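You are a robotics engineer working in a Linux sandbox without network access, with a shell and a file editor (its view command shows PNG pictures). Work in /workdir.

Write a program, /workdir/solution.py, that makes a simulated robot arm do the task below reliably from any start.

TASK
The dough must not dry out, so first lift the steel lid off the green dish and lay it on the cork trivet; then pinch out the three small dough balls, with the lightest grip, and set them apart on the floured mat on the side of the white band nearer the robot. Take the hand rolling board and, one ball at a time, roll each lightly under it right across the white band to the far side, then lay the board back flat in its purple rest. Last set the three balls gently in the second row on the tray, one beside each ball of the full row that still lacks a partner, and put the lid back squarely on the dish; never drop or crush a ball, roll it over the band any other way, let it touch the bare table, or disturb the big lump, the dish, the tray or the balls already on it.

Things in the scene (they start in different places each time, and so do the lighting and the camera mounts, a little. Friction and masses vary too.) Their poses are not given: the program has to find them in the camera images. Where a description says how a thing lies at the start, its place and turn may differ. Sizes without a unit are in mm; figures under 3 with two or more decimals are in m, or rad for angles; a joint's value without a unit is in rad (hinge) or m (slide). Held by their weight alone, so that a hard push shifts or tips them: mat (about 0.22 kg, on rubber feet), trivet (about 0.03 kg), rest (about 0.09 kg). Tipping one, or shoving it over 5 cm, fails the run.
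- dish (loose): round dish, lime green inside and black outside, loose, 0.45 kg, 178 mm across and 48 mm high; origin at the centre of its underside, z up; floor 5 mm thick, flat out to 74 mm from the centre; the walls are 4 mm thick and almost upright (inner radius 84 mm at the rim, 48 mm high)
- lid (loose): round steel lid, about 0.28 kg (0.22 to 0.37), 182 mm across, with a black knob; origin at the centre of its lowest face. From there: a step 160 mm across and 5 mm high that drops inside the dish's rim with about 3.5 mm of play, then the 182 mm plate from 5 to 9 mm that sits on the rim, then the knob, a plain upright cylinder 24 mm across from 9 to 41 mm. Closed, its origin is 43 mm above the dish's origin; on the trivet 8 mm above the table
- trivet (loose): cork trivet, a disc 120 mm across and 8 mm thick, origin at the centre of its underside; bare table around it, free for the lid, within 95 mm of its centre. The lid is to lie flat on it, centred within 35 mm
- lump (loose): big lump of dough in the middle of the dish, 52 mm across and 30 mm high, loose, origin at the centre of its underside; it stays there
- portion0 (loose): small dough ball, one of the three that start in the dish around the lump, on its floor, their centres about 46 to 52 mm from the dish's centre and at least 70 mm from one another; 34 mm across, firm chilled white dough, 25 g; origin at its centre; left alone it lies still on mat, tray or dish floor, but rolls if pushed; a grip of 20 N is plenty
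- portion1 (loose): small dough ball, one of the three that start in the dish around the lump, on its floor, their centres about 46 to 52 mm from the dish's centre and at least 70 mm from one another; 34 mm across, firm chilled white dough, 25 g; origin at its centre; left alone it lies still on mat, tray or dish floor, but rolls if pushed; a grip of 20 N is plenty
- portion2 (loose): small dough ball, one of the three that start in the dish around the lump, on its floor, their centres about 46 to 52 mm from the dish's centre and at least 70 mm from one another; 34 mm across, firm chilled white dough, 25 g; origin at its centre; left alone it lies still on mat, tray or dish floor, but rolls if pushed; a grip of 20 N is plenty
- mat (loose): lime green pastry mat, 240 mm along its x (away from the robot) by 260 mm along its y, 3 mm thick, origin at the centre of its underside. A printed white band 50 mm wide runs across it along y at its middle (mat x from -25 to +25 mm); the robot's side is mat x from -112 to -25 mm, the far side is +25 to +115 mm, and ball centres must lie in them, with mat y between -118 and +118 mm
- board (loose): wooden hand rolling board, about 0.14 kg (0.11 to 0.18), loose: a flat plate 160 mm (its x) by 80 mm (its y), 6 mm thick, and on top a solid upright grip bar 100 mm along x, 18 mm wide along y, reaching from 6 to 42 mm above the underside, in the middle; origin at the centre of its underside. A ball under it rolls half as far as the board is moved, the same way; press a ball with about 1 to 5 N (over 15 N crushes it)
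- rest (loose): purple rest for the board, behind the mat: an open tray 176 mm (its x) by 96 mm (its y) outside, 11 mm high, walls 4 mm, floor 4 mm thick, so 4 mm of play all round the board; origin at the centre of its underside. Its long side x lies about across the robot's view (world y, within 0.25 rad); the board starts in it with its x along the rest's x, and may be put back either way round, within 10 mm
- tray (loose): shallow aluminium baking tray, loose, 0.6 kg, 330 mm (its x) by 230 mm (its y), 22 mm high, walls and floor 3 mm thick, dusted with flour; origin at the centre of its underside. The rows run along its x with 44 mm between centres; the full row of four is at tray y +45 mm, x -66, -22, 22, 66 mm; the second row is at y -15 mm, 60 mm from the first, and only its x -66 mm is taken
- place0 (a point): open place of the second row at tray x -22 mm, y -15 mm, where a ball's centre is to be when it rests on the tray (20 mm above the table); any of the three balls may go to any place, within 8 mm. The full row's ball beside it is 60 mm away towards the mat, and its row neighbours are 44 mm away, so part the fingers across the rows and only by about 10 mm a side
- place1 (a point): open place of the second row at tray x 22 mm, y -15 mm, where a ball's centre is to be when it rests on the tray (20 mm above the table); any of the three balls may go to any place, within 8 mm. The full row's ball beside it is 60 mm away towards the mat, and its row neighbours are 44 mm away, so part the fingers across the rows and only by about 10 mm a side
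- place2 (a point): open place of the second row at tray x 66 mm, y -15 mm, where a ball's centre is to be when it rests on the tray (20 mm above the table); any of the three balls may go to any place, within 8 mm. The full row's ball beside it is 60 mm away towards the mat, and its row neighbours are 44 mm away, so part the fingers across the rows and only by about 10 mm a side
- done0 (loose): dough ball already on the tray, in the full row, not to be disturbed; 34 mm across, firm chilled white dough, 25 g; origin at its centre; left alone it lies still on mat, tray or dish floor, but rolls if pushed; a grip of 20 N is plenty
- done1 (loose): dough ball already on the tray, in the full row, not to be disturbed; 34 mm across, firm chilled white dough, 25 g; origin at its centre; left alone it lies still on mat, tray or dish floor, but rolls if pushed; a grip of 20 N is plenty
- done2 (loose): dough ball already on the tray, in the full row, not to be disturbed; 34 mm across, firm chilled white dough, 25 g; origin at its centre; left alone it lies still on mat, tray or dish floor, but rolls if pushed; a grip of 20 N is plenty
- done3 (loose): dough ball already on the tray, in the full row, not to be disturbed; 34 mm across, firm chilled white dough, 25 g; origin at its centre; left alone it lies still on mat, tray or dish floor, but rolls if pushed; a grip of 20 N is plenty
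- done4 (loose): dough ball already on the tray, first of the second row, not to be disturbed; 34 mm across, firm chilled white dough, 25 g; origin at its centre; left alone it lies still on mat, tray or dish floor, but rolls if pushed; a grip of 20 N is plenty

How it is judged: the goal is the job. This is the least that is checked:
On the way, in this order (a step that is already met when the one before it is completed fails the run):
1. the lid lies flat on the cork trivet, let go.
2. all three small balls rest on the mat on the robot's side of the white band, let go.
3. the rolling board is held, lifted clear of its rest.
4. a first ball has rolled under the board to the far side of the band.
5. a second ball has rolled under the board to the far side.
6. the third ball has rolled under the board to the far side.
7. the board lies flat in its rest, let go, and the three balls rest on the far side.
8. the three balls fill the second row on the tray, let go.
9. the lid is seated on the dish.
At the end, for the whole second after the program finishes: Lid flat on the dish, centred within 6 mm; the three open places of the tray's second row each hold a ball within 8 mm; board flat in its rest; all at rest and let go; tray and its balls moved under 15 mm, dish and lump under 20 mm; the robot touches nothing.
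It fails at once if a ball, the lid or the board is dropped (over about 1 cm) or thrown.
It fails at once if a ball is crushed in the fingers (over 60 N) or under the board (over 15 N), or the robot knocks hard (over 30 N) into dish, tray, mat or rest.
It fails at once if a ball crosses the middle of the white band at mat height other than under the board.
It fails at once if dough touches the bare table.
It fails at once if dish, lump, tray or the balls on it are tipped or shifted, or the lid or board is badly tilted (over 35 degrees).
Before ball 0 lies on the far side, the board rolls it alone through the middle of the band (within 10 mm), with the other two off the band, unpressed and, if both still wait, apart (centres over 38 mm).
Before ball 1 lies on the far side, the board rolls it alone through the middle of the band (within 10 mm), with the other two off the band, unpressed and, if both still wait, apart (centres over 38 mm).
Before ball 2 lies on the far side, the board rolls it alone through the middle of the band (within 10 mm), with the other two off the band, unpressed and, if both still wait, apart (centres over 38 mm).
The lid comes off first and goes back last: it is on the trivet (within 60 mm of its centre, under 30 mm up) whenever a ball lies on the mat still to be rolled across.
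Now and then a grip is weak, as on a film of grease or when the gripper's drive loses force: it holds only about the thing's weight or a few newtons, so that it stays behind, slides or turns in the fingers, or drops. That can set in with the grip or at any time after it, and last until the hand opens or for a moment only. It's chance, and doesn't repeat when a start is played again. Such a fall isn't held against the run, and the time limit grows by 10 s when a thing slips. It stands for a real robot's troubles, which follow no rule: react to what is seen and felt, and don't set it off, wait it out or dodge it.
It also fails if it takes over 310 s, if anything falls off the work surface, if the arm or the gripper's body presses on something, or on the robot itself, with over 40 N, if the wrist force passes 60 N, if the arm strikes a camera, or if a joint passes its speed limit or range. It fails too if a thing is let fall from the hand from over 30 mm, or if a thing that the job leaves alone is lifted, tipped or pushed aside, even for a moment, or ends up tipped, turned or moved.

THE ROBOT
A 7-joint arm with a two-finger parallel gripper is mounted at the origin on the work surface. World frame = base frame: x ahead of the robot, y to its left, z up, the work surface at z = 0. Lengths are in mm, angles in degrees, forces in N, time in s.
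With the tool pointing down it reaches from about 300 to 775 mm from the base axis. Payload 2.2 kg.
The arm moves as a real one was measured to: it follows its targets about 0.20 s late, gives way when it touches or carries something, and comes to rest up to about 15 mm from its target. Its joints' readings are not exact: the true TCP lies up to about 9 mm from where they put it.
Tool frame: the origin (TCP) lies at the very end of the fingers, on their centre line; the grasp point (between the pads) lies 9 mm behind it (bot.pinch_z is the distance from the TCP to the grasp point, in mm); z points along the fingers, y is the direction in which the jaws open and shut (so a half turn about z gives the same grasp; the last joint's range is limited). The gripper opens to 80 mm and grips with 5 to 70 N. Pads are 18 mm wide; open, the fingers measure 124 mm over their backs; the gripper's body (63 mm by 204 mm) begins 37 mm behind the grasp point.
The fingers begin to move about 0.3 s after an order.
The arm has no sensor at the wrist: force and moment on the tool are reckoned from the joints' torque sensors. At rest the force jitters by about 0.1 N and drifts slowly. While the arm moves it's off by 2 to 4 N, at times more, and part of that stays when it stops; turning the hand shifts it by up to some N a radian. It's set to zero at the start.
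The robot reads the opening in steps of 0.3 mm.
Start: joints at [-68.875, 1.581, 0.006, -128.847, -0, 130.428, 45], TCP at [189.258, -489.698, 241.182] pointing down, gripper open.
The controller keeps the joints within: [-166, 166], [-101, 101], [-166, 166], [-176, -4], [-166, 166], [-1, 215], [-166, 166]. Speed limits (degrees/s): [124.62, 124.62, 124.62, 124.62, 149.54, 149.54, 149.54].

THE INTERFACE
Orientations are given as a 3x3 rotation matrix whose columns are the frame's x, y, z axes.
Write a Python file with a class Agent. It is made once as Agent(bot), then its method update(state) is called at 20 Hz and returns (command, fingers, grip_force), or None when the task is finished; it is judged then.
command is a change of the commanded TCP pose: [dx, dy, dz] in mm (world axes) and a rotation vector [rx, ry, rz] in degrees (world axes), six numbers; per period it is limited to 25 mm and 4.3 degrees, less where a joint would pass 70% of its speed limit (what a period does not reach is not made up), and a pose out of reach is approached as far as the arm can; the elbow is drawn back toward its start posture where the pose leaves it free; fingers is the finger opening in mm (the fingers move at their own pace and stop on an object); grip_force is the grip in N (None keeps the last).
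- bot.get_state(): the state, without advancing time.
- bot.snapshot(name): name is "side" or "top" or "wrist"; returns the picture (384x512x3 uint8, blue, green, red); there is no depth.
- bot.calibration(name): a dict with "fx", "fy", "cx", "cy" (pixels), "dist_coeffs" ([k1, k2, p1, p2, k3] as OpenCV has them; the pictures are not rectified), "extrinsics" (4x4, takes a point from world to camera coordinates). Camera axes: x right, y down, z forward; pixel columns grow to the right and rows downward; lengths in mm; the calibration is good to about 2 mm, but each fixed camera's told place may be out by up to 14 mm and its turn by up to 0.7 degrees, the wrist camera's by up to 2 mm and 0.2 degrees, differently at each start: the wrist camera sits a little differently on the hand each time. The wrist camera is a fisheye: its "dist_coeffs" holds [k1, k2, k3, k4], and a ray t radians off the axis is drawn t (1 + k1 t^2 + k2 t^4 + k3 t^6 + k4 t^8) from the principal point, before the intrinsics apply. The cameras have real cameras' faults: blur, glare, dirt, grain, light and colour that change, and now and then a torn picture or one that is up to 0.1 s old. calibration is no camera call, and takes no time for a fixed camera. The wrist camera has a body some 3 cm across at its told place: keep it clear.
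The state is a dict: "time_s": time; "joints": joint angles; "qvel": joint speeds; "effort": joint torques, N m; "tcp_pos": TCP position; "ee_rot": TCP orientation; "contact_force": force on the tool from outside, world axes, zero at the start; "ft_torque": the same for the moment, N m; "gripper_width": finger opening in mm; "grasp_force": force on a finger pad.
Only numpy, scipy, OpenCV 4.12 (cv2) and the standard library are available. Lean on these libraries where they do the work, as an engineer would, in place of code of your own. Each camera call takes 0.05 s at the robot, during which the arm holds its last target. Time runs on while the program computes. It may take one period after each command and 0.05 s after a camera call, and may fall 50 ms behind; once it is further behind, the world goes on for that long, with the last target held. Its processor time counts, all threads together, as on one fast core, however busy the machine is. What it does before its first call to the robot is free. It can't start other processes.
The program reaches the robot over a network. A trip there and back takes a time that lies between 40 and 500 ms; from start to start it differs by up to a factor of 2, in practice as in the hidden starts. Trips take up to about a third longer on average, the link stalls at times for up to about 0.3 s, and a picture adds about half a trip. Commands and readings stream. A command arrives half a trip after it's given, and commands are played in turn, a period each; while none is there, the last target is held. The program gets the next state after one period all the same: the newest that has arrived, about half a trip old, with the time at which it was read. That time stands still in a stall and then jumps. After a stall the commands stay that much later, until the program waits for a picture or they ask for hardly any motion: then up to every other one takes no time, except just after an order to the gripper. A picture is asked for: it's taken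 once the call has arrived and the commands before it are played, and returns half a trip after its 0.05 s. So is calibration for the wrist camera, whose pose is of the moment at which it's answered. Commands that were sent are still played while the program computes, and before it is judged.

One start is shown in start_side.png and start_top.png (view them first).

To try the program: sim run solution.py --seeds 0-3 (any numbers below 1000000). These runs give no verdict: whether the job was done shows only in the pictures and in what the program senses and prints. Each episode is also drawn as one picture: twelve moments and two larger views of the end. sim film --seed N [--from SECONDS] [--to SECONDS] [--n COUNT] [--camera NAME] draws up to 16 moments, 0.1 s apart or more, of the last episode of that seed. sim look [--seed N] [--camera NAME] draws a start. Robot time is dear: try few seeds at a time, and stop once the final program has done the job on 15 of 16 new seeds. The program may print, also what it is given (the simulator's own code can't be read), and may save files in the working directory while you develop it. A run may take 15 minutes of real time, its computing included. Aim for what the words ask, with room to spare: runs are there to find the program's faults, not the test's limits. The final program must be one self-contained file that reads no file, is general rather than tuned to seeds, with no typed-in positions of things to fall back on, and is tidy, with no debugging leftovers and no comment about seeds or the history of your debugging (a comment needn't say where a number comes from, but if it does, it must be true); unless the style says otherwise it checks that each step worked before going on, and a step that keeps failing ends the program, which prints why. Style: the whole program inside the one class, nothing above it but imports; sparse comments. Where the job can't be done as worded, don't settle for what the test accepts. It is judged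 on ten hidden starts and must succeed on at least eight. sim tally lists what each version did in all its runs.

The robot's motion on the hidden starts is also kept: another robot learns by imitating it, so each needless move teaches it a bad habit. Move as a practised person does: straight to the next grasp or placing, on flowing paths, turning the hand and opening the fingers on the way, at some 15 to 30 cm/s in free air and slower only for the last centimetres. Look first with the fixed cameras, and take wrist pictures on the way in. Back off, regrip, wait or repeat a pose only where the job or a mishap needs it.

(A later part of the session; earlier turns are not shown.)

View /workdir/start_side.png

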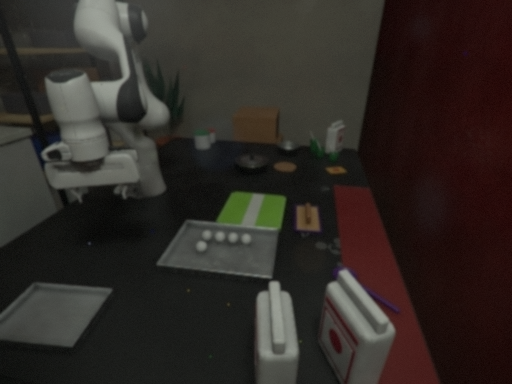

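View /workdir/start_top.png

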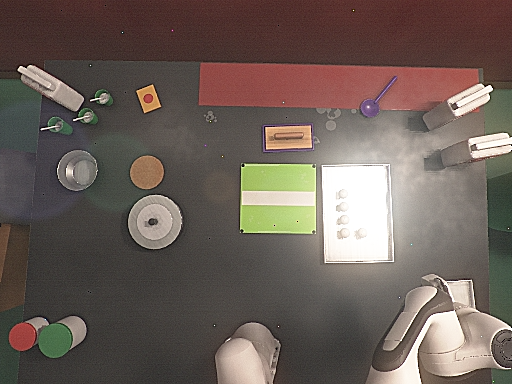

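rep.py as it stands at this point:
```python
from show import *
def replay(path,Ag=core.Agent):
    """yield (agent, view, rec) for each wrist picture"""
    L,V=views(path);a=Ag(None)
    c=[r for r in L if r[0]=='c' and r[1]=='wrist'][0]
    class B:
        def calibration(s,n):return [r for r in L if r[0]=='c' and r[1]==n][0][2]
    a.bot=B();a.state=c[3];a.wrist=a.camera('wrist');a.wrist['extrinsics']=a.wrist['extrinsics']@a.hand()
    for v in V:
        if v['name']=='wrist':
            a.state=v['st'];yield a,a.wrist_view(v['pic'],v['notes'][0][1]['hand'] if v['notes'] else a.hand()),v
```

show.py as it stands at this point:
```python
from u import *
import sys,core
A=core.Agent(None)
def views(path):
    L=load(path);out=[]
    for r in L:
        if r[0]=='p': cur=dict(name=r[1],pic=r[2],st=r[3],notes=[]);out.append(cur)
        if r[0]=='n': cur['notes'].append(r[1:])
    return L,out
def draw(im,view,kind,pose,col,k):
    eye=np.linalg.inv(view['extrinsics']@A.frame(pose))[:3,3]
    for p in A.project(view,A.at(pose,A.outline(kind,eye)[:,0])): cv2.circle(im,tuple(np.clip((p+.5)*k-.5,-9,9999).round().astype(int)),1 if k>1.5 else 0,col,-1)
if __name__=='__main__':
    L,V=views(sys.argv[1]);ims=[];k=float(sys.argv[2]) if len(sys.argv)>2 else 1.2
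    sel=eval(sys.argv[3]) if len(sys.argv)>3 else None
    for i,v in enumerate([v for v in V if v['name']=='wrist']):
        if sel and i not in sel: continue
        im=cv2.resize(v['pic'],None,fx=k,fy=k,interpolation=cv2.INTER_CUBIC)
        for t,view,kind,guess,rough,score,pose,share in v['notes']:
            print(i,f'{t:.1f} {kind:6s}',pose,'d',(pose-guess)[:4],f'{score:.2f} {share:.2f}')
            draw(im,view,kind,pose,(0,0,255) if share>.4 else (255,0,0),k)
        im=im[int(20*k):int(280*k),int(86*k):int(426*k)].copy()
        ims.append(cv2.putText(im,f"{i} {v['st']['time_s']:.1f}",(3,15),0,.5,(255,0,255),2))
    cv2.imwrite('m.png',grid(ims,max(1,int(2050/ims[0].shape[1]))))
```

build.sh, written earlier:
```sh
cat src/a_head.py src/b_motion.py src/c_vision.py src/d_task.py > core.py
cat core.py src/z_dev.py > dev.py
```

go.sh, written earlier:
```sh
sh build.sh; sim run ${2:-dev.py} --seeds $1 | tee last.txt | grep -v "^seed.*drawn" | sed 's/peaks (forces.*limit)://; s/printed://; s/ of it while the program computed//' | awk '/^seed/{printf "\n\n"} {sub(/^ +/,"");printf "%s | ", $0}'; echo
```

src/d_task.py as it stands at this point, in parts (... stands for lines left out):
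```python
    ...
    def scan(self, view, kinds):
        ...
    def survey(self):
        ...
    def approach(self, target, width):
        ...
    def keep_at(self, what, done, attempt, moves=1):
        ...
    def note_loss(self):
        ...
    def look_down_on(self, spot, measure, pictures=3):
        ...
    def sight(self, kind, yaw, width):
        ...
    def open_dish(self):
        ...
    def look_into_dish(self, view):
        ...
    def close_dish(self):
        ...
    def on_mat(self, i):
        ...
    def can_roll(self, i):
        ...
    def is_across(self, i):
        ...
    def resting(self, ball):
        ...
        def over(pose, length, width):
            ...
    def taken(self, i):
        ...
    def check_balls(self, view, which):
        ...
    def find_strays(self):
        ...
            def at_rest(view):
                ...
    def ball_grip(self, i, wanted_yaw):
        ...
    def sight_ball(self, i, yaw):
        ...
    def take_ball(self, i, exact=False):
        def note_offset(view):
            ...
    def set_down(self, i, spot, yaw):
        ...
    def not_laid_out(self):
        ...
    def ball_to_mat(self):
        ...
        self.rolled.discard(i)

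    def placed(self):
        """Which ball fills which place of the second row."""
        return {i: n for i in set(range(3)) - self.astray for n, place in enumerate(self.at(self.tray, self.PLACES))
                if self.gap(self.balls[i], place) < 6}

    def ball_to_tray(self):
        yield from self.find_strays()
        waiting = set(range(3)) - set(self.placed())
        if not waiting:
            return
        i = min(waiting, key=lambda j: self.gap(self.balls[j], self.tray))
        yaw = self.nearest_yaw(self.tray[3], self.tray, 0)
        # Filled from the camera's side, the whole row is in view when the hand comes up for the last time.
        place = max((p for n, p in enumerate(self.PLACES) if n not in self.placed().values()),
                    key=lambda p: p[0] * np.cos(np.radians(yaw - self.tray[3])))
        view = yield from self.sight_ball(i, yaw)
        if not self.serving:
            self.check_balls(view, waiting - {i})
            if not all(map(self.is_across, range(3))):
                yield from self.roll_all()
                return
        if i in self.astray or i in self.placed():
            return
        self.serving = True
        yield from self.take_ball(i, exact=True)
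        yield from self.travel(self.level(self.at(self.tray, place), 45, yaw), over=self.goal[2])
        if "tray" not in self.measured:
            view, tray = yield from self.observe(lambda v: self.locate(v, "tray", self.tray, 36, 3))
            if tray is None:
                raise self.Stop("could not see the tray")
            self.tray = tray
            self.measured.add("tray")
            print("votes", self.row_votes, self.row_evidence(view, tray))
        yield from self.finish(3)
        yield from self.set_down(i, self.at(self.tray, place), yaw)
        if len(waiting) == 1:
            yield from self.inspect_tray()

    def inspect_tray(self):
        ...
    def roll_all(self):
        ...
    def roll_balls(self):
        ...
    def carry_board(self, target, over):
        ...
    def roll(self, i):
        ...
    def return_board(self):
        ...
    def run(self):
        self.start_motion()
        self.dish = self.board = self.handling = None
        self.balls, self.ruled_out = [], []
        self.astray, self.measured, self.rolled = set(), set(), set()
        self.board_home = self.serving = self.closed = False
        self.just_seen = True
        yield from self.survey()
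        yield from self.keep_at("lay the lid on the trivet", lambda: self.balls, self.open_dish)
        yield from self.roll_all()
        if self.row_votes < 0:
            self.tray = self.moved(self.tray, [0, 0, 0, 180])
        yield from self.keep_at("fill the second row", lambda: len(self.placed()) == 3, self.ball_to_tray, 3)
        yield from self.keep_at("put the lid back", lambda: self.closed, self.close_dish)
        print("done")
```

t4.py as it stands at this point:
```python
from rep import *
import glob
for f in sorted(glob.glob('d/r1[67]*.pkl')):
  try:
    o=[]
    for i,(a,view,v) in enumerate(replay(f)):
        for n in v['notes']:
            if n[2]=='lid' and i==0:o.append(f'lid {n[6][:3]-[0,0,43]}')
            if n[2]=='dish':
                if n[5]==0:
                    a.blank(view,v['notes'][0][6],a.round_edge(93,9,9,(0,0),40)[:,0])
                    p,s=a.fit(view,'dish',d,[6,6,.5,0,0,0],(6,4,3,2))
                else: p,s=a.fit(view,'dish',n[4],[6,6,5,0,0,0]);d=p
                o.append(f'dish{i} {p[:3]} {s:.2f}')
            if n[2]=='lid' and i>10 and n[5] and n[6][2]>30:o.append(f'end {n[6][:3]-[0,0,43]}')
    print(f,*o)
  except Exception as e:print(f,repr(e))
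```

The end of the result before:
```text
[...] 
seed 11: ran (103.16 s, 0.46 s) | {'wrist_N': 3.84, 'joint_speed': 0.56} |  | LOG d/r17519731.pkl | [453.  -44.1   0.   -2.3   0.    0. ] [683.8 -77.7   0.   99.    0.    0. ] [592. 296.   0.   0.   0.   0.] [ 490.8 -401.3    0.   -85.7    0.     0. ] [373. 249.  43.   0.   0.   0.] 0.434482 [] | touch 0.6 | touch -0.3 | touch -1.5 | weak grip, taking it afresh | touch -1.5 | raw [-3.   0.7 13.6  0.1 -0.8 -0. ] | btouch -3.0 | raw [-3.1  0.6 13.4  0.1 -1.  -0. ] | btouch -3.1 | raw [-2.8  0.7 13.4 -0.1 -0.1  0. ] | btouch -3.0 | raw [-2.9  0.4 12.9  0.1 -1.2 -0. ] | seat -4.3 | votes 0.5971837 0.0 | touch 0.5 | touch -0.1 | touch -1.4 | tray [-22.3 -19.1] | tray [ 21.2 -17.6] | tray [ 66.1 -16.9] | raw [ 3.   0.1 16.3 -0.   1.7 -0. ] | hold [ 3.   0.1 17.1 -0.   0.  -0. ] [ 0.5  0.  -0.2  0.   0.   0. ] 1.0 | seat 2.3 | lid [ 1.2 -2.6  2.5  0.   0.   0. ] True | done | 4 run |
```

```bash
cd /workdir; cat > t5.py <<'E'
from rep import *
import sys
for f in sys.argv[1:]:
    print(f);L=load(f);T=None
    for i,(a,view,v) in enumerate(replay(f)):
        for n in v['notes']:
            if n[2]=='tray' and i>3:
                p,s=a.fit(view,'tray',n[6],[6,6,5,3,2,2]);print('tray',p,s,'hand',a.pose(view['hand']),round(n[1]['drift'],1))
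                if T is None:T=n[6]
                print('  done',[ (a.relative(b,n[6])[:2]-d[:2]) for d in a.DONE for b in [a.locate_ball(view,a.level(a.at(n[6],d)),10)] if b is not None])
    S=[r for r in L if r[0]=='s'];
    for r,q in zip(S,S[1:]):
        if r[3][-2:]==['set_down','release'] and q[3][-2:]!=r[3][-2:] and 'ball_to_tray' in r[3]:print('rel',a.relative(r[1]['tcp_pos'],T)[:3])
E
python3 t5.py d/r17519954.pkl d/r17519988.pkl d/r17519731.pkl;python3 show.py d/r17519954.pkl 2 "range(11,20)" | grep -v lid
```

View /workdir/m.png

```text
d/r17519954.pkl
tray [ 466.1 -342.     0.7    6.    -0.7    0.2] 0.9512195121951219 hand [ 534.9 -338.5   65.1    4.5   -0.    -0.1] 0.9
  done [array([1.2, 1.9])]
tray [ 465.4 -335.9    1.6    5.4    0.2   -1.2] 0.9622641509433962 hand [ 446.5 -357.5   83.6    5.9   -0.1    0.2] 0.5
  done [array([ 0.3, -1.8]), array([-0.4, -1.1]), array([-0.2, -0.3]), array([0.1, 0.5]), array([ 0.1, -0.6])]
rel [ 66.1 -15.4  14.2]
rel [ 22.7 -14.9  14. ]
rel [-20.1 -14.8  13.1]
d/r17519988.pkl
tray [ 526.1 -360.1    5.4   54.4    1.     0.5] 1.0 hand [ 578.  -306.6   66.3   53.2    0.1   -0.1] 1.2
  done [array([1.3, 1.1])]
tray [ 523.5 -357.2    2.9   54.5    0.9   -0.1] 1.0 hand [ 525.3 -385.9   84.6   54.5   -0.1    0.2] 1.1
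  done [array([-0.1,  1.8]), array([0.7, 1.5]), array([-0.7,  1. ]), array([-0.1, -0. ]), array([-1.1,  1.6])]
rel [ 65.4 -15.7  12.8]
rel [ 22.5 -15.5  11.5]
rel [-20.8 -15.7  10.6]
d/r17519731.pkl
tray [ 498.  -407.1    3.   -84.3   -0.4    2. ] 0.9523809523809523 hand [ 502.6 -464.6   66.   -86.     0.4    0.5] 0.8
  done [array([1.6, 2.8]), array([2.1, 0.7])]
tray [ 504.5 -407.4    2.8  -85.2   -1.1   -0.3] 0.9622641509433962 hand [ 484.7 -386.7   83.7  -84.8    0.2    0.1] 0.4
  done [array([ 0.6, -0.5]), array([0. , 0.2]), array([-0.9,  1.4]), array([ 1. , -0.3]), array([0.3, 0.2])]
rel [ 66.9 -14.6  12.6]
rel [ 23.1 -13.7  12.9]
rel [-20.7 -13.7  12.3]
11 66.7 ball   [ 516.  -117.6   23.3    0.     0.     0. ] d [0.9 0.1 0.  0. ] 0.72 0.97
11 66.7 ball   [514.1  21.8  23.3   0.    0.    0. ] d [-1.1 -4.5  0.   0. ] 0.44 0.69
11 66.7 ball   [515.9 -46.3  23.3   0.    0.    0. ] d [ 0.7 -0.5  0.   0. ] 0.46 0.78
12 68.1 ball   [ 516.3 -116.1   23.3    0.     0.     0. ] d [0.2 1.5 0.  0. ] 0.77 0.88
13 70.3 tray   [ 465.9 -341.3    1.5    5.9   -0.4   -0.1] d [ -3.4 -12.2   0.9   1.5] 0.53 0.90
14 74.3 ball   [517.7 -44.8  23.3   0.    0.    0. ] d [2.5 0.9 0.  0. ] 0.80 0.97
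15 75.7 ball   [517.7 -43.4  23.3   0.    0.    0. ] d [0.  1.5 0.  0. ] 0.83 0.96
16 82.2 ball   [516.9  25.8  23.3   0.    0.    0. ] d [ 1.7 -0.5  0.   0. ] 0.61 0.78
17 83.5 ball   [516.7  26.8  23.3   0.    0.    0. ] d [-0.2  1.   0.   0. ] 0.77 0.92
18 88.8 tray   [ 465.5 -336.     1.4    5.4    0.1   -1.1] d [-0.3  5.3 -0.6 -0.5] 0.72 0.94
18 88.8 ball   [ 444.7 -358.6   21.9    0.     0.     0. ] d [-0.2 -6.1  0.   0.5] 0.66 0.83
18 88.8 ball   [ 488.4 -353.2   21.9    0.     0.     0. ] d [-0.4 -4.8  0.   0.5] 0.60 0.92
18 88.8 ball   [ 534.3 -344.1   21.9    0.     0.     0. ] d [1.7 0.2 0.  0.5] 0.50 0.64
19 89.7 ball   [ 445.3 -358.3   22.     0.     0.     0. ] d [0.1 6.3 0.  0. ] 0.64 0.86
```

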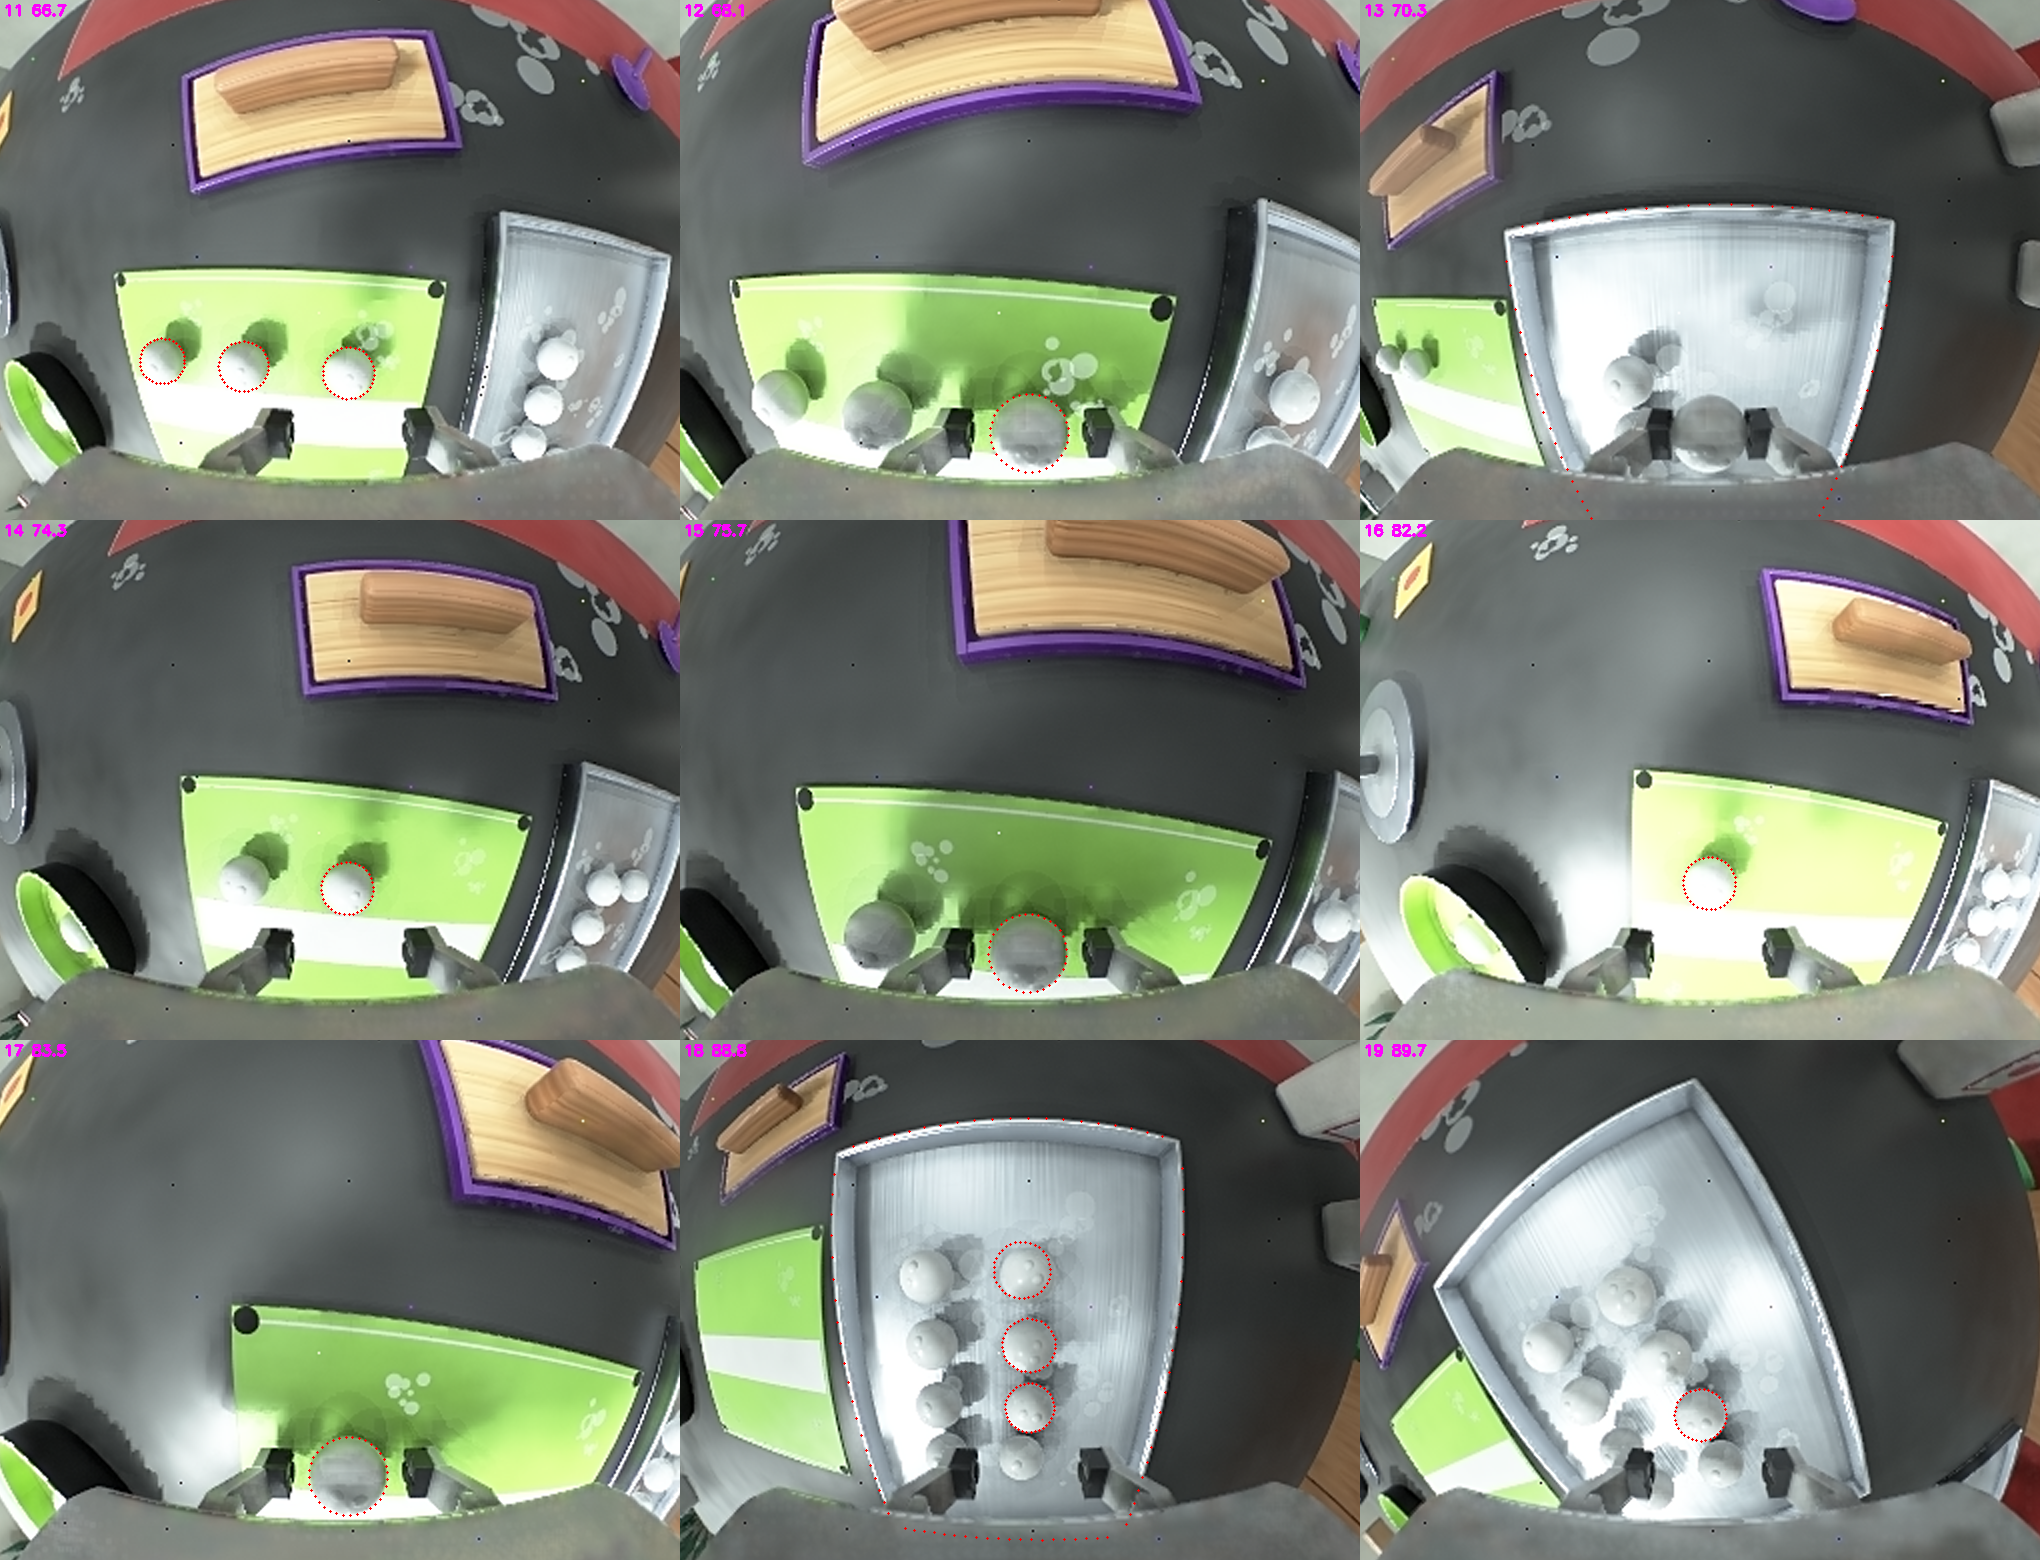

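```bash
cd /workdir; cat > t6.py <<'E'
from rep import *
import glob
for f in sorted(glob.glob('d/r1[67]*.pkl')):
    print(f)
    try:
      for i,(a,view,v) in enumerate(replay(f)):
        for n in v['notes']:
            if n[2]=='tray' and i>3 and a.gap(n[6],view['hand'][:3,3])<100:
                p,s=a.fit(view,'tray',n[6],[6,6,5,3,2,2]);w=Rot.from_matrix(a.frame(p)[:3,:3]@a.frame(a.level(p,0,p[3]))[:3,:3].T).as_rotvec(degrees=True)
                print('  ',a.at(p,[22,0,22]),round(p[3],1),w[:2],'q',v['st']['joints'].round(),'tau',v['st']['effort'])
    except IndexError:pass
E
python3 t6.py
```

```text
d/r16092910.pkl
d/r16226112.pkl
   [ 483.7 -387.7   27.1] -73.6 [-0.6 -0.4] q [ -33.   27.   -5. -123.    3.  150.   81.] tau [ -0.7 -39.5  -0.5  18.9   1.2   2.   -0.2]
d/r16809924.pkl
   [ 511.2 -361.7   24.9] -5.2 [-1.6  0.1] q [ -30.   31.   -8. -117.    7.  147.    9.] tau [ -2.2 -40.8  -3.1  19.1   0.7   1.8  -0. ]
   [ 507.8 -363.6   23.8] -5.1 [-1.5  0.1] q [ -36.   28.   -2. -113.    2.  141.   12.] tau [ -2.5 -41.4  -2.4  18.6  -0.2   2.7  -0. ]
d/r16810013.pkl
   [ 579.8 -352.9   26. ] 41.9 [-1.1  0.4] q [-31.  43.  -5. -94.   5. 137. -33.] tau [  0.2 -48.9   0.2  22.1   0.4   1.8  -0.3]
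   [ 577.6 -355.2   25.1] 41.7 [-1.2  0.6] q [-33.  39.  -0. -94.   1. 133. -31.] tau [  2.2 -49.7   2.1  21.4   0.1   3.   -0.3]
d/r16810342.pkl
   [ 478.9 -406.    24.2] 13.2 [-1.1  0.2] q [ -45.   33.    1. -112.   -1.  145.  -10.] tau [  0.  -43.2   0.5  20.5   1.3   1.9  -0.4]
   [ 478.7 -406.    22.9] 13.3 [-0.6  0.6] q [ -42.   30.   -1. -110.    1.  140.  -12.] tau [ -0.3 -43.5  -0.1  18.9   0.4   2.8  -0.2]
d/r17180489.pkl
d/r17180490.pkl
d/r17180579.pkl
   [ 537.9 -295.3   27.1] 1.6 [0.2 0. ] q [ -24.   39.   -3. -101.    4.  140.   15.] tau [  1.7 -47.4   1.8  22.7  -0.6   2.6  -0.8]
   [ 539.8 -290.    26.9] 1.5 [-1.1  0.1] q [ -31.   27.   -1. -120.    1.  146.   10.] tau [  2.7 -41.2   1.8  18.5  -0.5   2.3   0. ]
d/r17388142.pkl
d/r17519192.pkl
   [ 533.6 -263.3   26.9] 52.8 [-1.8 -0.9] q [ -19.   34.   -3. -111.    2.  145.  -30.] tau [ -4.  -42.2  -3.3  17.9   1.    1.2  -0.6]
   [ 533.7 -262.8   24.5] 52.8 [-1.4 -0.3] q [ -29.   29.   -2. -116.    2.  144.  -40.] tau [ -3.  -42.   -4.1  16.7  -0.5   1.5   0.3]
d/r17519731.pkl
   [ 499.4 -428.9   25.2] -84.3 [-0.2 -2. ] q [-37.  43.  -7. -94.   8. 137.  83.] tau [  0.1 -47.1  -0.8  21.   -0.4   1.5  -0.1]
   [ 506.4 -428.9   25.2] -85.2 [-1.1  0.3] q [ -37.   31.   -1. -112.    1.  143.   90.] tau [  0.2 -43.6  -0.9  18.   -0.4   1.8   0.4]
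d/r17519954.pkl
   [ 487.7 -339.8   23. ] 6.0 [ 0.2 -0.7] q [ -34.   35.    1. -108.   -1.  144.    9.] tau [ -0.1 -43.8   0.5  19.5   1.6   1.7  -0.1]
   [ 487.3 -333.3   23.5] 5.4 [-1.2  0. ] q [ -37.   25.   -2. -123.    2.  148.   -1.] tau [  1.4 -40.    0.2  16.8  -0.4   1.9   0.7]
d/r17519988.pkl
   [ 539.2 -342.    27. ] 54.4 [-0.5  1. ] q [ -30.   38.    2. -103.   -2.  141.  -35.] tau [ -0.5 -46.8   0.3  22.1   1.1   1.9  -0.7]
   [ 536.4 -339.    24.5] 54.5 [-0.8  0.5] q [ -35.   36.   -1. -104.    1.  139.  -47.] tau [  0.4 -48.   -0.7  20.7  -0.7   2.3   0.2]
```

```bash
cd /workdir; cp dev.py probe3.py; cat >> probe3.py <<'E'
Dev = Agent
class Agent(Dev):
    def run(s):
        s.start_motion(); yield from s.survey(); s.width = 50
        T = s.tray.copy()
        def pic(tag):
            v = s.look()
            p, sh = s.fit(v, 'tray', s.find(v, 'tray', s.tray, 30, [s.tray[3]])[0], [6, 6, 5, 3, 2, 2])
            B = [s.locate_ball(v, s.level(s.at(s.level(p, 1.5 - p[2], p[3]), d)), 10) for d in s.DONE]
            print(tag, p, [None if b is None else b[:2] for b in B[2:4]], s.state['joints'][[2, 4]], s.state['effort'][4:6])
        for x, frm in [(66, (520, -120, 75)), (-22, None), (66, None), (22, (520, 30, 75)), (66, (520, 30, 75)), (66, (500, -480, 75)), (-60, None)]:
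            if frm: yield from s.travel(s.level(frm, 0, T[3])); yield from s.finish(); yield from s.wait(15)
            yield from s.travel(s.level(s.at(T, [x, -15, 66]), 0, T[3]))
            yield from s.observe(lambda v: 1) if False else s.finish()
            yield from s.wait(6); pic(x); yield from s.wait(10); pic('  ')
E
sim run probe3.py --seeds 10
```

```text
seed 10: ran (29.07 s, 0.68 s of it while the program computed)
  peaks (forces smoothed over 0.04 s; joint_speed as a share of its limit): {'wrist_N': 1.25, 'joint_speed': 0.33}
  printed:
    LOG d/r17762392.pkl
    [454.7 -42.1   0.   -1.5   0.    0. ] [688.6 -81.3   0.   99.    0.    0. ] [604. 384.   0.   0.   0.   0.] [ 464.4 -327.3    0.     4.4    0.     0. ] [415. 264.  43.   0.   0.   0.] 0.78168 []
    66 [ 464.8 -336.1    2.8    5.4    0.    -2.4] [None, array([ 526.9, -286.8])] [ 4.4 -4.1] [1.3 2. ]
       [ 465.1 -337.1    3.     5.4    0.1   -1.6] [None, array([ 526.8, -286.2])] [ 3.8 -3.8] [1.3 1.7]
    -22 [ 466.6 -336.3    2.1    5.5    0.1   -1. ] [array([ 483.7, -288.9]), array([ 527.5, -284.2])] [ 2.2 -1.9] [1.5 2.8]
       [ 466.3 -335.5    1.9    5.3    0.    -1.3] [array([ 483.9, -289. ]), array([ 527.5, -284.1])] [ 2.1 -1.8] [1.5 2.8]
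    66 [ 465.2 -339.4    2.1    5.7   -0.3   -0.8] [None, array([ 526.9, -286.7])] [ 1.5 -1.7] [0.8 1.7]
       [ 464.9 -337.8    3.3    5.6    0.3   -1.3] [None, array([ 526.9, -286.6])] [ 1.4 -1.7] [1.2 1.7]
    22 [ 465.7 -336.3    2.6    5.4    0.    -1.5] [array([ 483.8, -290.2]), array([ 527.6, -285.2])] [-2.1  1.6] [1.  2.7]
       [ 465.5 -335.8    2.5    5.3    0.    -1.7] [array([ 483.6, -290. ]), array([ 527.5, -285.1])] [-1.9  1.6] [0.8 2.6]
    66 [ 464.9 -337.1    2.8    5.5   -0.1   -1.7] [None, array([ 526.8, -286.4])] [-1.9  1.3] [1.2 2.5]
       [ 464.9 -337.3    3.     5.5    0.2   -1.6] [None, array([ 526.8, -286.2])] [-1.6  1.3] [1.  2.5]
    66 [ 465.4 -341.     0.3    6.1   -1.    -0.1] [None, array([ 527. , -286.5])] [-0.3  0.6] [-0.1  2.7]
       [ 464.6 -335.4    2.8    5.4    0.    -2.8] [None, array([ 527. , -286.6])] [-0.3  0.6] [-0.1  2.8]
    -60 [ 467.  -334.8    1.8    5.4    0.    -1.1] [array([ 484.1, -287.8]), array([ 527.5, -283.4])] [-0.3  0.6] [0.8 2.9]
       [ 467.1 -334.8    1.8    5.4    0.    -1. ] [array([ 484. , -287.8]), array([ 527.6, -283.3])] [-0.3  0.6] [0.7 2.8]
seed 10 drawn, picture: /workdir/pics/film_18_10.png
1 run
```

```bash
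cd /workdir && cat src/a_head.py src/b_motion.py
```

```bash
cd /workdir && cat src/c_vision.py
```

```bash
cd /workdir && cat src/d_task.py
```

```bash
cd /workdir && cat src/z_dev.py build.sh go.sh ed.py show.py tr.py rep.py; sim tally; sim --help
```

```text
import cv2
import numpy as np
from scipy.optimize import least_squares
from scipy.spatial.transform import Rotation


class Agent:
    """Lid off, three dough balls to the mat, rolled across the band, onto the tray, lid on.

    A pose is (x, y, z, yaw, pitch, roll) in mm and degrees. The hand's pose is that of the TCP
    with z up, so that it is level when the fingers point down.
    """

    class Slip(Exception):
        pass

    class Stop(Exception):
        pass

    PERIOD = 0.05
    TRIES = 4
    DOWN = np.diag([1.0, -1.0, -1.0])

    # Visible outline, its height above the origin, and the grid cell to search with.
    SHAPES = {"mat": ((240, 260), 3, 4), "tray": ((338, 238), 22, 4), "rest": ((176, 96), 11, 3),
              "board": ((160, 80), 6, 2.5), "trivet": ((120,), 8, 4), "lid": ((182,), 9, 3),
              "dish": ((177,), 48, 2.5)}
    LANES = (-72, 0, 72)
    NEAR, FAR, PRESS = -48, 56, 3.0
    WORKSPACE = (520, 0, 0)
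    PLACES = ((-22, -15, 20), (22, -15, 20), (66, -15, 20))
    DONE = ((-66, 45, 20), (-22, 45, 20), (22, 45, 20), (66, 45, 20), (-66, -15, 20))
    # Height of the TCP above the origin of the thing it grips.
    LID_HOLD, BOARD_HOLD, BALL_HOLD = 17, 14, -8

    # Arm links (a, d, alpha); its springs, dampers and friction as fitted to logged motion, in SI.
    LINKS = ((0, .333, 0), (0, 0, -90), (0, .316, 90), (.0825, 0, 90), (-.0825, .384, -90),
             (0, 0, 90), (.088, 0, 90))
    FLANGE_TO_TCP = 0.1122
    TOOL_SPRING = np.diag([360.0] * 3 + [14.5] * 3)
    TOOL_DAMPER = np.diag([38.0] * 3 + [2.2] * 3)
    JOINT_SPRING = np.diag([44.0, 27, 100, 22, 24, 30, 7])
    JOINT_DAMPER = np.diag([7.7, 7.1, 16, 5.8, 3.2, 3.6, 1.1])
    JOINT_FRICTION = np.array([.45, .8, .7, .7, .45, .65, .3])
    MASS, LAG = 3.0, 0.11
    TWIST = (-105, 190)

    def __init__(self, bot):
        self.bot = bot
        self.program = self.run()

    def update(self, state):
        self.state = state
        try:
            return next(self.program, None)
        except self.Stop as reason:
            print("stopped:", reason)
            return None

    # ---- poses

    @staticmethod
    def frame(pose):
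        t = np.eye(4)
        t[:3, :3] = Rotation.from_euler("ZYX", pose[3:], degrees=True).as_matrix()
        t[:3, 3] = pose[:3]
        return t

    @staticmethod
    def pose(t):
        return np.r_[t[:3, 3], Rotation.from_matrix(t[:3, :3]).as_euler("ZYX", degrees=True)]

    def at(self, pose, points):
        t = self.frame(pose)
        return np.asarray(points, float) @ t[:3, :3].T + t[:3, 3]

    def moved(self, pose, by):
        """The pose that lies at by in the frame of pose, its yaw unwrapped."""
        by = np.r_[by, np.zeros(6 - len(by))]
        result = self.pose(self.frame(pose) @ self.frame(by))
        result[3] += 360 * round((pose[3] + by[3] - result[3]) / 360)
        return result

    def relative(self, pose, to):
        return self.pose(np.linalg.inv(self.frame(to)) @ self.frame(np.r_[pose, np.zeros(6 - len(pose))]))

    @staticmethod
    def level(point, rise=0.0, yaw=0.0):
        return np.array([point[0], point[1], point[2] + rise, yaw, 0, 0], float)

    @staticmethod
    def raised(pose, rise):
        return pose + [0, 0, rise, 0, 0, 0]

    @staticmethod
    def gap(a, b):
        return np.hypot(a[0] - b[0], a[1] - b[1])

    def hand(self):
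        t = np.eye(4)
        t[:3, :3] = self.state["ee_rot"] @ self.DOWN
        t[:3, 3] = self.state["tcp_pos"]
        return t

    def between(self, a, b):
        turn = Rotation.from_matrix(b[:3, :3] @ a[:3, :3].T).as_rotvec(degrees=True)
        return np.r_[b[:3, 3] - a[:3, 3], turn]

    def shifted(self, t, step):
        t = t.copy()
        t[:3, :3] = Rotation.from_rotvec(step[3:], degrees=True).as_matrix() @ t[:3, :3]
        t[:3, 3] += step[:3]
        return t

    @staticmethod
    def bearing(vector):
        return np.degrees(np.arctan2(vector[1], vector[0]))

    def reachable(self, yaw, where):
        return np.clip(yaw, *(self.bearing(where) + self.TWIST))

    def nearest_yaw(self, yaw, where, near):
        """Of the hand yaws that give the same grasp and can be reached, the one closest to near."""
        options = yaw + 180.0 * np.arange(-3, 4)
        options = options[self.reachable(options, where) == options]
        return options[np.argmin(abs(options - near))]

    # ---- motion

    def start_motion(self):
        self.sent = self.hand()
        self.goal = self.pose(self.sent)
        self.ref = self.goal.copy()
        self.strokes = []
        self.aim = self.sent.copy()
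        self.trim = np.zeros(6)
        self.trail = [np.r_[self.state["time_s"] - 1, self.ref, self.trim]]
        self.rubbing, self.last_step, self.push = np.zeros(7), np.zeros(6), np.zeros(3)
        self.forces = [0.0]
        self.load = self.lifted = 0.0
        self.touching = False
        self.width, self.grip = 80.0, 20.0
        self.held_width = None

    def jacobians(self):
        t, axes, origins = np.eye(4), [], []
        for (a, d, alpha), angle in zip(self.LINKS, self.state["joints"]):
            link = np.eye(4)
            link[:3, :3] = Rotation.from_euler("XZ", [alpha, angle], degrees=True).as_matrix()
            link[:3, 3] = link[:3, 2] * d + [a, 0, 0]
            t = t @ link
            axes.append(t[:3, 2])
            origins.append(t[:3, 3])
        axes, tcp = np.array(axes), self.state["tcp_pos"] / 1000
        return [np.vstack([np.cross(axes, p - np.array(origins)).T, axes.T])
                for p in (tcp, tcp - self.FLANGE_TO_TCP * axes[-1])]

    def velocity(self):
        return 1000 * self.jacobians()[0][:3] @ np.radians(self.state["qvel"])

    def lead(self, step):
        """How far the target must lead the soft arm to beat friction, drag and the load."""
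        units = np.repeat([1000, 180 / np.pi], 3)
        tcp, flange = self.jacobians()
        spring = flange.T @ self.TOOL_SPRING @ flange + self.JOINT_SPRING
        damper = flange.T @ self.TOOL_DAMPER @ flange + self.JOINT_DAMPER
        turn = np.linalg.pinv(tcp) @ (step / units)
        self.rubbing = np.clip(self.rubbing + turn / 0.003, -1, 1)
        self.lifted += np.clip(self.load - self.lifted, -0.6, 0.6)
        self.push += 0.6 * ((step - self.last_step)[:3] / 1000 / self.PERIOD ** 2 - self.push)
        self.last_step = step
        torque = ((damper - self.LAG * spring) @ turn / self.PERIOD + flange[:3].T @ self.push * self.MASS
                  + self.JOINT_FRICTION * self.rubbing + tcp[2] * self.lifted)
        return tcp @ np.linalg.solve(spring, torque) * units

    def correct(self):
        """Integrate the distance from the stretch of path where the arm should be by now."""
        now, trail = self.state["time_s"], np.array(self.trail)
        if now <= trail[-1, 0]:
            return
        times = now - np.linspace(0.25, 0.5, 40)
        past = np.array([np.interp(times, trail[:, 0], c) for c in trail.T[1:]]).T
        path, under_way = past[:, :6], self.trim - past[:, 6:].mean(0)
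        misses = path - self.pose(self.hand())
        misses[:, 3] = (misses[:, 3] + 180) % 360 - 180
        error = self.between(self.hand(), self.frame(path[np.argmin((misses ** 2).sum(1))])) - under_way
        pace = np.linalg.norm(path[0, :4] - path[-1, :4]) / 0.25
        gain = np.full(6, 0.15 / (1 + (pace / 90) ** 2))
        if self.touching:
            gain *= [0.3, 0.3, 0, 0, 0, 0]
        limit = np.repeat([5, 1.5], 3)
        error -= np.clip(error, -0.06 * limit, 0.06 * limit)
        self.trim = np.clip(self.trim + gain * np.clip(error, -limit, limit), -5 * limit, 5 * limit)

    def tick(self):
        self.correct()
        self.ref = self.goal.copy()
        for stroke in self.strokes:
            stroke["age"] += 1
            self.ref -= stroke["step"] * (1 - self.eased(stroke["age"] / stroke["ticks"], stroke["ramp"]))
        self.strokes = [s for s in self.strokes if s["age"] < s["ticks"]]
        now = max(self.state["time_s"], self.trail[-1][0] + 1e-4)
        self.trail = self.trail[-24:] + [np.r_[now, self.ref, self.trim]]
        aim = self.shifted(self.frame(self.ref), self.trim)
        step = self.between(self.sent, self.shifted(aim, self.lead(self.between(self.aim, aim))))
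        step /= max(1, np.linalg.norm(step[:3]) / 24, np.linalg.norm(step[3:]) / 4.2)
        self.aim, self.sent = aim, self.shifted(self.sent, step)
        yield step.tolist(), self.width, self.grip
        self.forces = self.forces[-2:] + [self.state["contact_force"][2]]
        if self.held_width and self.state["gripper_width"] < self.held_width - 3:
            raise self.Slip

    @staticmethod
    def eased(u, ramp):
        """Share of the way done at share u of the time, with cosine-shaped speed ramps."""
        u = min(max(u, 0.0), 1.0)
        t = min(u, 1 - u)
        way = (t - ramp / np.pi * np.sin(np.pi * t / ramp)) / 2 if t < ramp else t - ramp / 2
        return way / (1 - ramp) if u < 0.5 else 1 - way / (1 - ramp)

    def duration(self, step, speed):
        """Ticks and ramp share for a stroke, within the speed, turning and acceleration limits."""
        swing = self.bearing(self.goal + step) - self.bearing(self.goal)
        length = np.linalg.norm(step[:3])
        cruise = max(length / speed, np.linalg.norm(step[3:]) / 72, abs(step[3] - swing) / 80)
        ramp = np.clip(np.sqrt(length / 600), 0.2, 0.65)
        total = max(cruise, ramp) + ramp
        return int(np.ceil(total / self.PERIOD)), ramp / total

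    def stroke(self, step, speed, delay=0):
        """Add a smooth stroke to those under way; returns the ticks until it ends."""
        step = np.r_[step, np.zeros(6 - len(step))]
        ticks, ramp = self.duration(step, speed)
        self.strokes.append({"step": step, "ticks": ticks, "ramp": ramp, "age": -delay})
        self.goal = self.goal + step
        return delay + ticks

    def halt(self):
        self.strokes = []
        self.goal = self.ref.copy()

    def wait(self, ticks):
        for _ in range(ticks):
            yield from self.tick()

    def finish(self, early=0):
        while any(s["ticks"] - s["age"] > early for s in self.strokes):
            yield from self.tick()

    def rise(self, height, clear):
        """Start upward; returns the ticks until clear of the height is gained."""
        ticks = self.stroke([0, 0, height], 200)
        ramp = self.strokes[-1]["ramp"]
        return next(i for i in range(ticks + 1) if height * self.eased(i / ticks, ramp) >= clear - 1) - 2

    def travel(self, target, over=0.0, clear=0.0, speed=280, width=None):
        """Start one arc to the target: up by clear before moving across, passing at height over."""
        height = max(over, target[2], self.goal[2] + clear) - self.goal[2]
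        delay = max(0, self.rise(height, clear)) if height > 0 else 0
        end = self.stroke((target - self.goal) * [1, 1, 0, 1, 1, 1], speed, delay)
        drop = np.array([0, 0, target[2] - self.goal[2], 0, 0, 0])
        self.stroke(drop, 150, max(delay, end - (9 if over or clear else self.duration(drop, 150)[0])))
        yield from self.wait(delay + 2)
        self.width = width or self.width

    def observe(self, measure, pictures=3):
        """On arriving, take wrist pictures until measure gives a result; returns view and result."""
        yield from self.finish()
        for _ in range(20):
            yield from self.tick()
            if np.linalg.norm(self.velocity()) < 20 and np.linalg.norm(self.state["tcp_pos"] - self.goal[:3]) < 10:
                break
        for left in reversed(range(pictures)):
            view = self.look()
            if view["drift"] > 2.5:
                view = self.look()
            result = measure(view)
            if result is not None or not left:
                return view, result
            yield from self.wait(3)

    def descend(self, target):
        """Line up early and come down; returns the ticks that takes."""
        step = target - self.goal
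        lining = self.stroke(step * [1, 1, 0, 1, 1, 1], 120)
        return self.stroke([0, 0, step[2]], 130, max(0, lining - 7))

    def touch_down(self, target, reach=6):
        """Lower the held thing until its support stops it; returns how far above target that was."""
        braking = self.descend(self.raised(target, min(12, self.goal[2] - target[2]))) - 6
        creep, forces = 0.0, []
        while self.goal[2] > target[2] - reach - 4 or self.strokes:
            braking -= 1
            if braking < 0:
                creep = min(creep + 0.25, np.interp(self.ref[2] - target[2], [3, 10], [0.7, 1.3]))
                self.goal[2] -= creep
            yield from self.tick()
            above = self.state["tcp_pos"][2] - target[2]
            forces.append(self.state["contact_force"][2])
            self.touching = above < 2
            self.free_force = np.percentile(forces[-12:], 30)
            stalled = self.velocity()[2] > -5 and self.state["tcp_pos"][2] > self.ref[2] + 3
            if len(forces) > 8 and stalled and forces[-1] > self.free_force + (1.4 if above < 7 else 3.5):
                break
        self.halt()
        self.goal[2] = self.state["tcp_pos"][2] - 1
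        self.touching = True
        return self.state["tcp_pos"][2] - target[2]

    def seat(self, target):
        """Lower the lid or board into its recess; if it catches on the rim, circle till it drops."""
        caught = yield from self.touch_down(target)
        print("seat", round(caught, 1))
        if caught < 2.8:
            return True
        centre = self.goal.copy()
        self.load -= 3
        for i in range(70):
            self.goal[:2] = centre[:2] + min(9, 0.3 * i) * np.array([np.cos(0.17 * i), np.sin(0.17 * i)])
            yield from self.tick()
            if self.state["tcp_pos"][2] < centre[2] - 1.5:
                break
        self.load += 3
        self.stroke(self.state["tcp_pos"] - self.goal[:3], 60)
        return (yield from self.touch_down(np.r_[self.goal[:2], target[2:]])) < 2.8

    # ---- fingers

    def grip_is_weak(self):
        return self.state["grasp_force"] < 0.75 * self.grip

    def pick_up(self, target, size, force, weight, height, clear, watch=None):
        """Come down, grip and start to lift; a grip that fades at once is taken afresh."""
        self.stroke([0, 0, -10], 30, max(0, self.descend(self.raised(target, 10)) - 7))
        opening, free = self.width, self.forces[-1]
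        for late in range(200):
            if not self.strokes and (self.gap(self.state["tcp_pos"], target) < 3.5 or late > 50):
                break
            yield from self.tick()
            if self.forces[-1] > free + 10:
                raise self.Slip
        for _ in range(self.TRIES):
            yield from self.close(size, force, watch)
            self.load, self.gripped_at = weight, self.pose(self.hand())
            for _ in range(self.rise(height, clear)):
                yield from self.tick()
                if self.grip_is_weak():
                    break
            else:
                return
            print("weak grip, taking it afresh")
            self.halt()
            yield from self.touch_down(target, reach=0)
            yield from self.release(min(opening, size + 12))
            self.goal[2] = target[2]
        raise self.Stop("the grip keeps fading")

    def close(self, size, force, watch):
        opening, widths = self.state["gripper_width"], []
        self.width, self.grip = 0.0, force
        for i in range(40):
            yield from self.tick()
            if watch and i == 5:
                watch(self.look())
            widths.append(self.state["gripper_width"])
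            self.touching = widths[-1] < size + 4
            gripping = self.state["grasp_force"] > 0.2 * force and np.ptp(widths[-3:]) < 0.6
            if widths[-1] < size - 4 or (widths[-1] < opening - 2 and gripping):
                break
        self.touching = False
        if abs(widths[-1] - size) > 4:
            raise self.Slip
        self.held_width = widths[-1]

    def release(self, width):
        self.held_width, self.load, self.width = None, 0.0, width
        for _ in range(30):
            yield from self.tick()
            if self.state["gripper_width"] > width - 7:
                break
        self.touching = False
```

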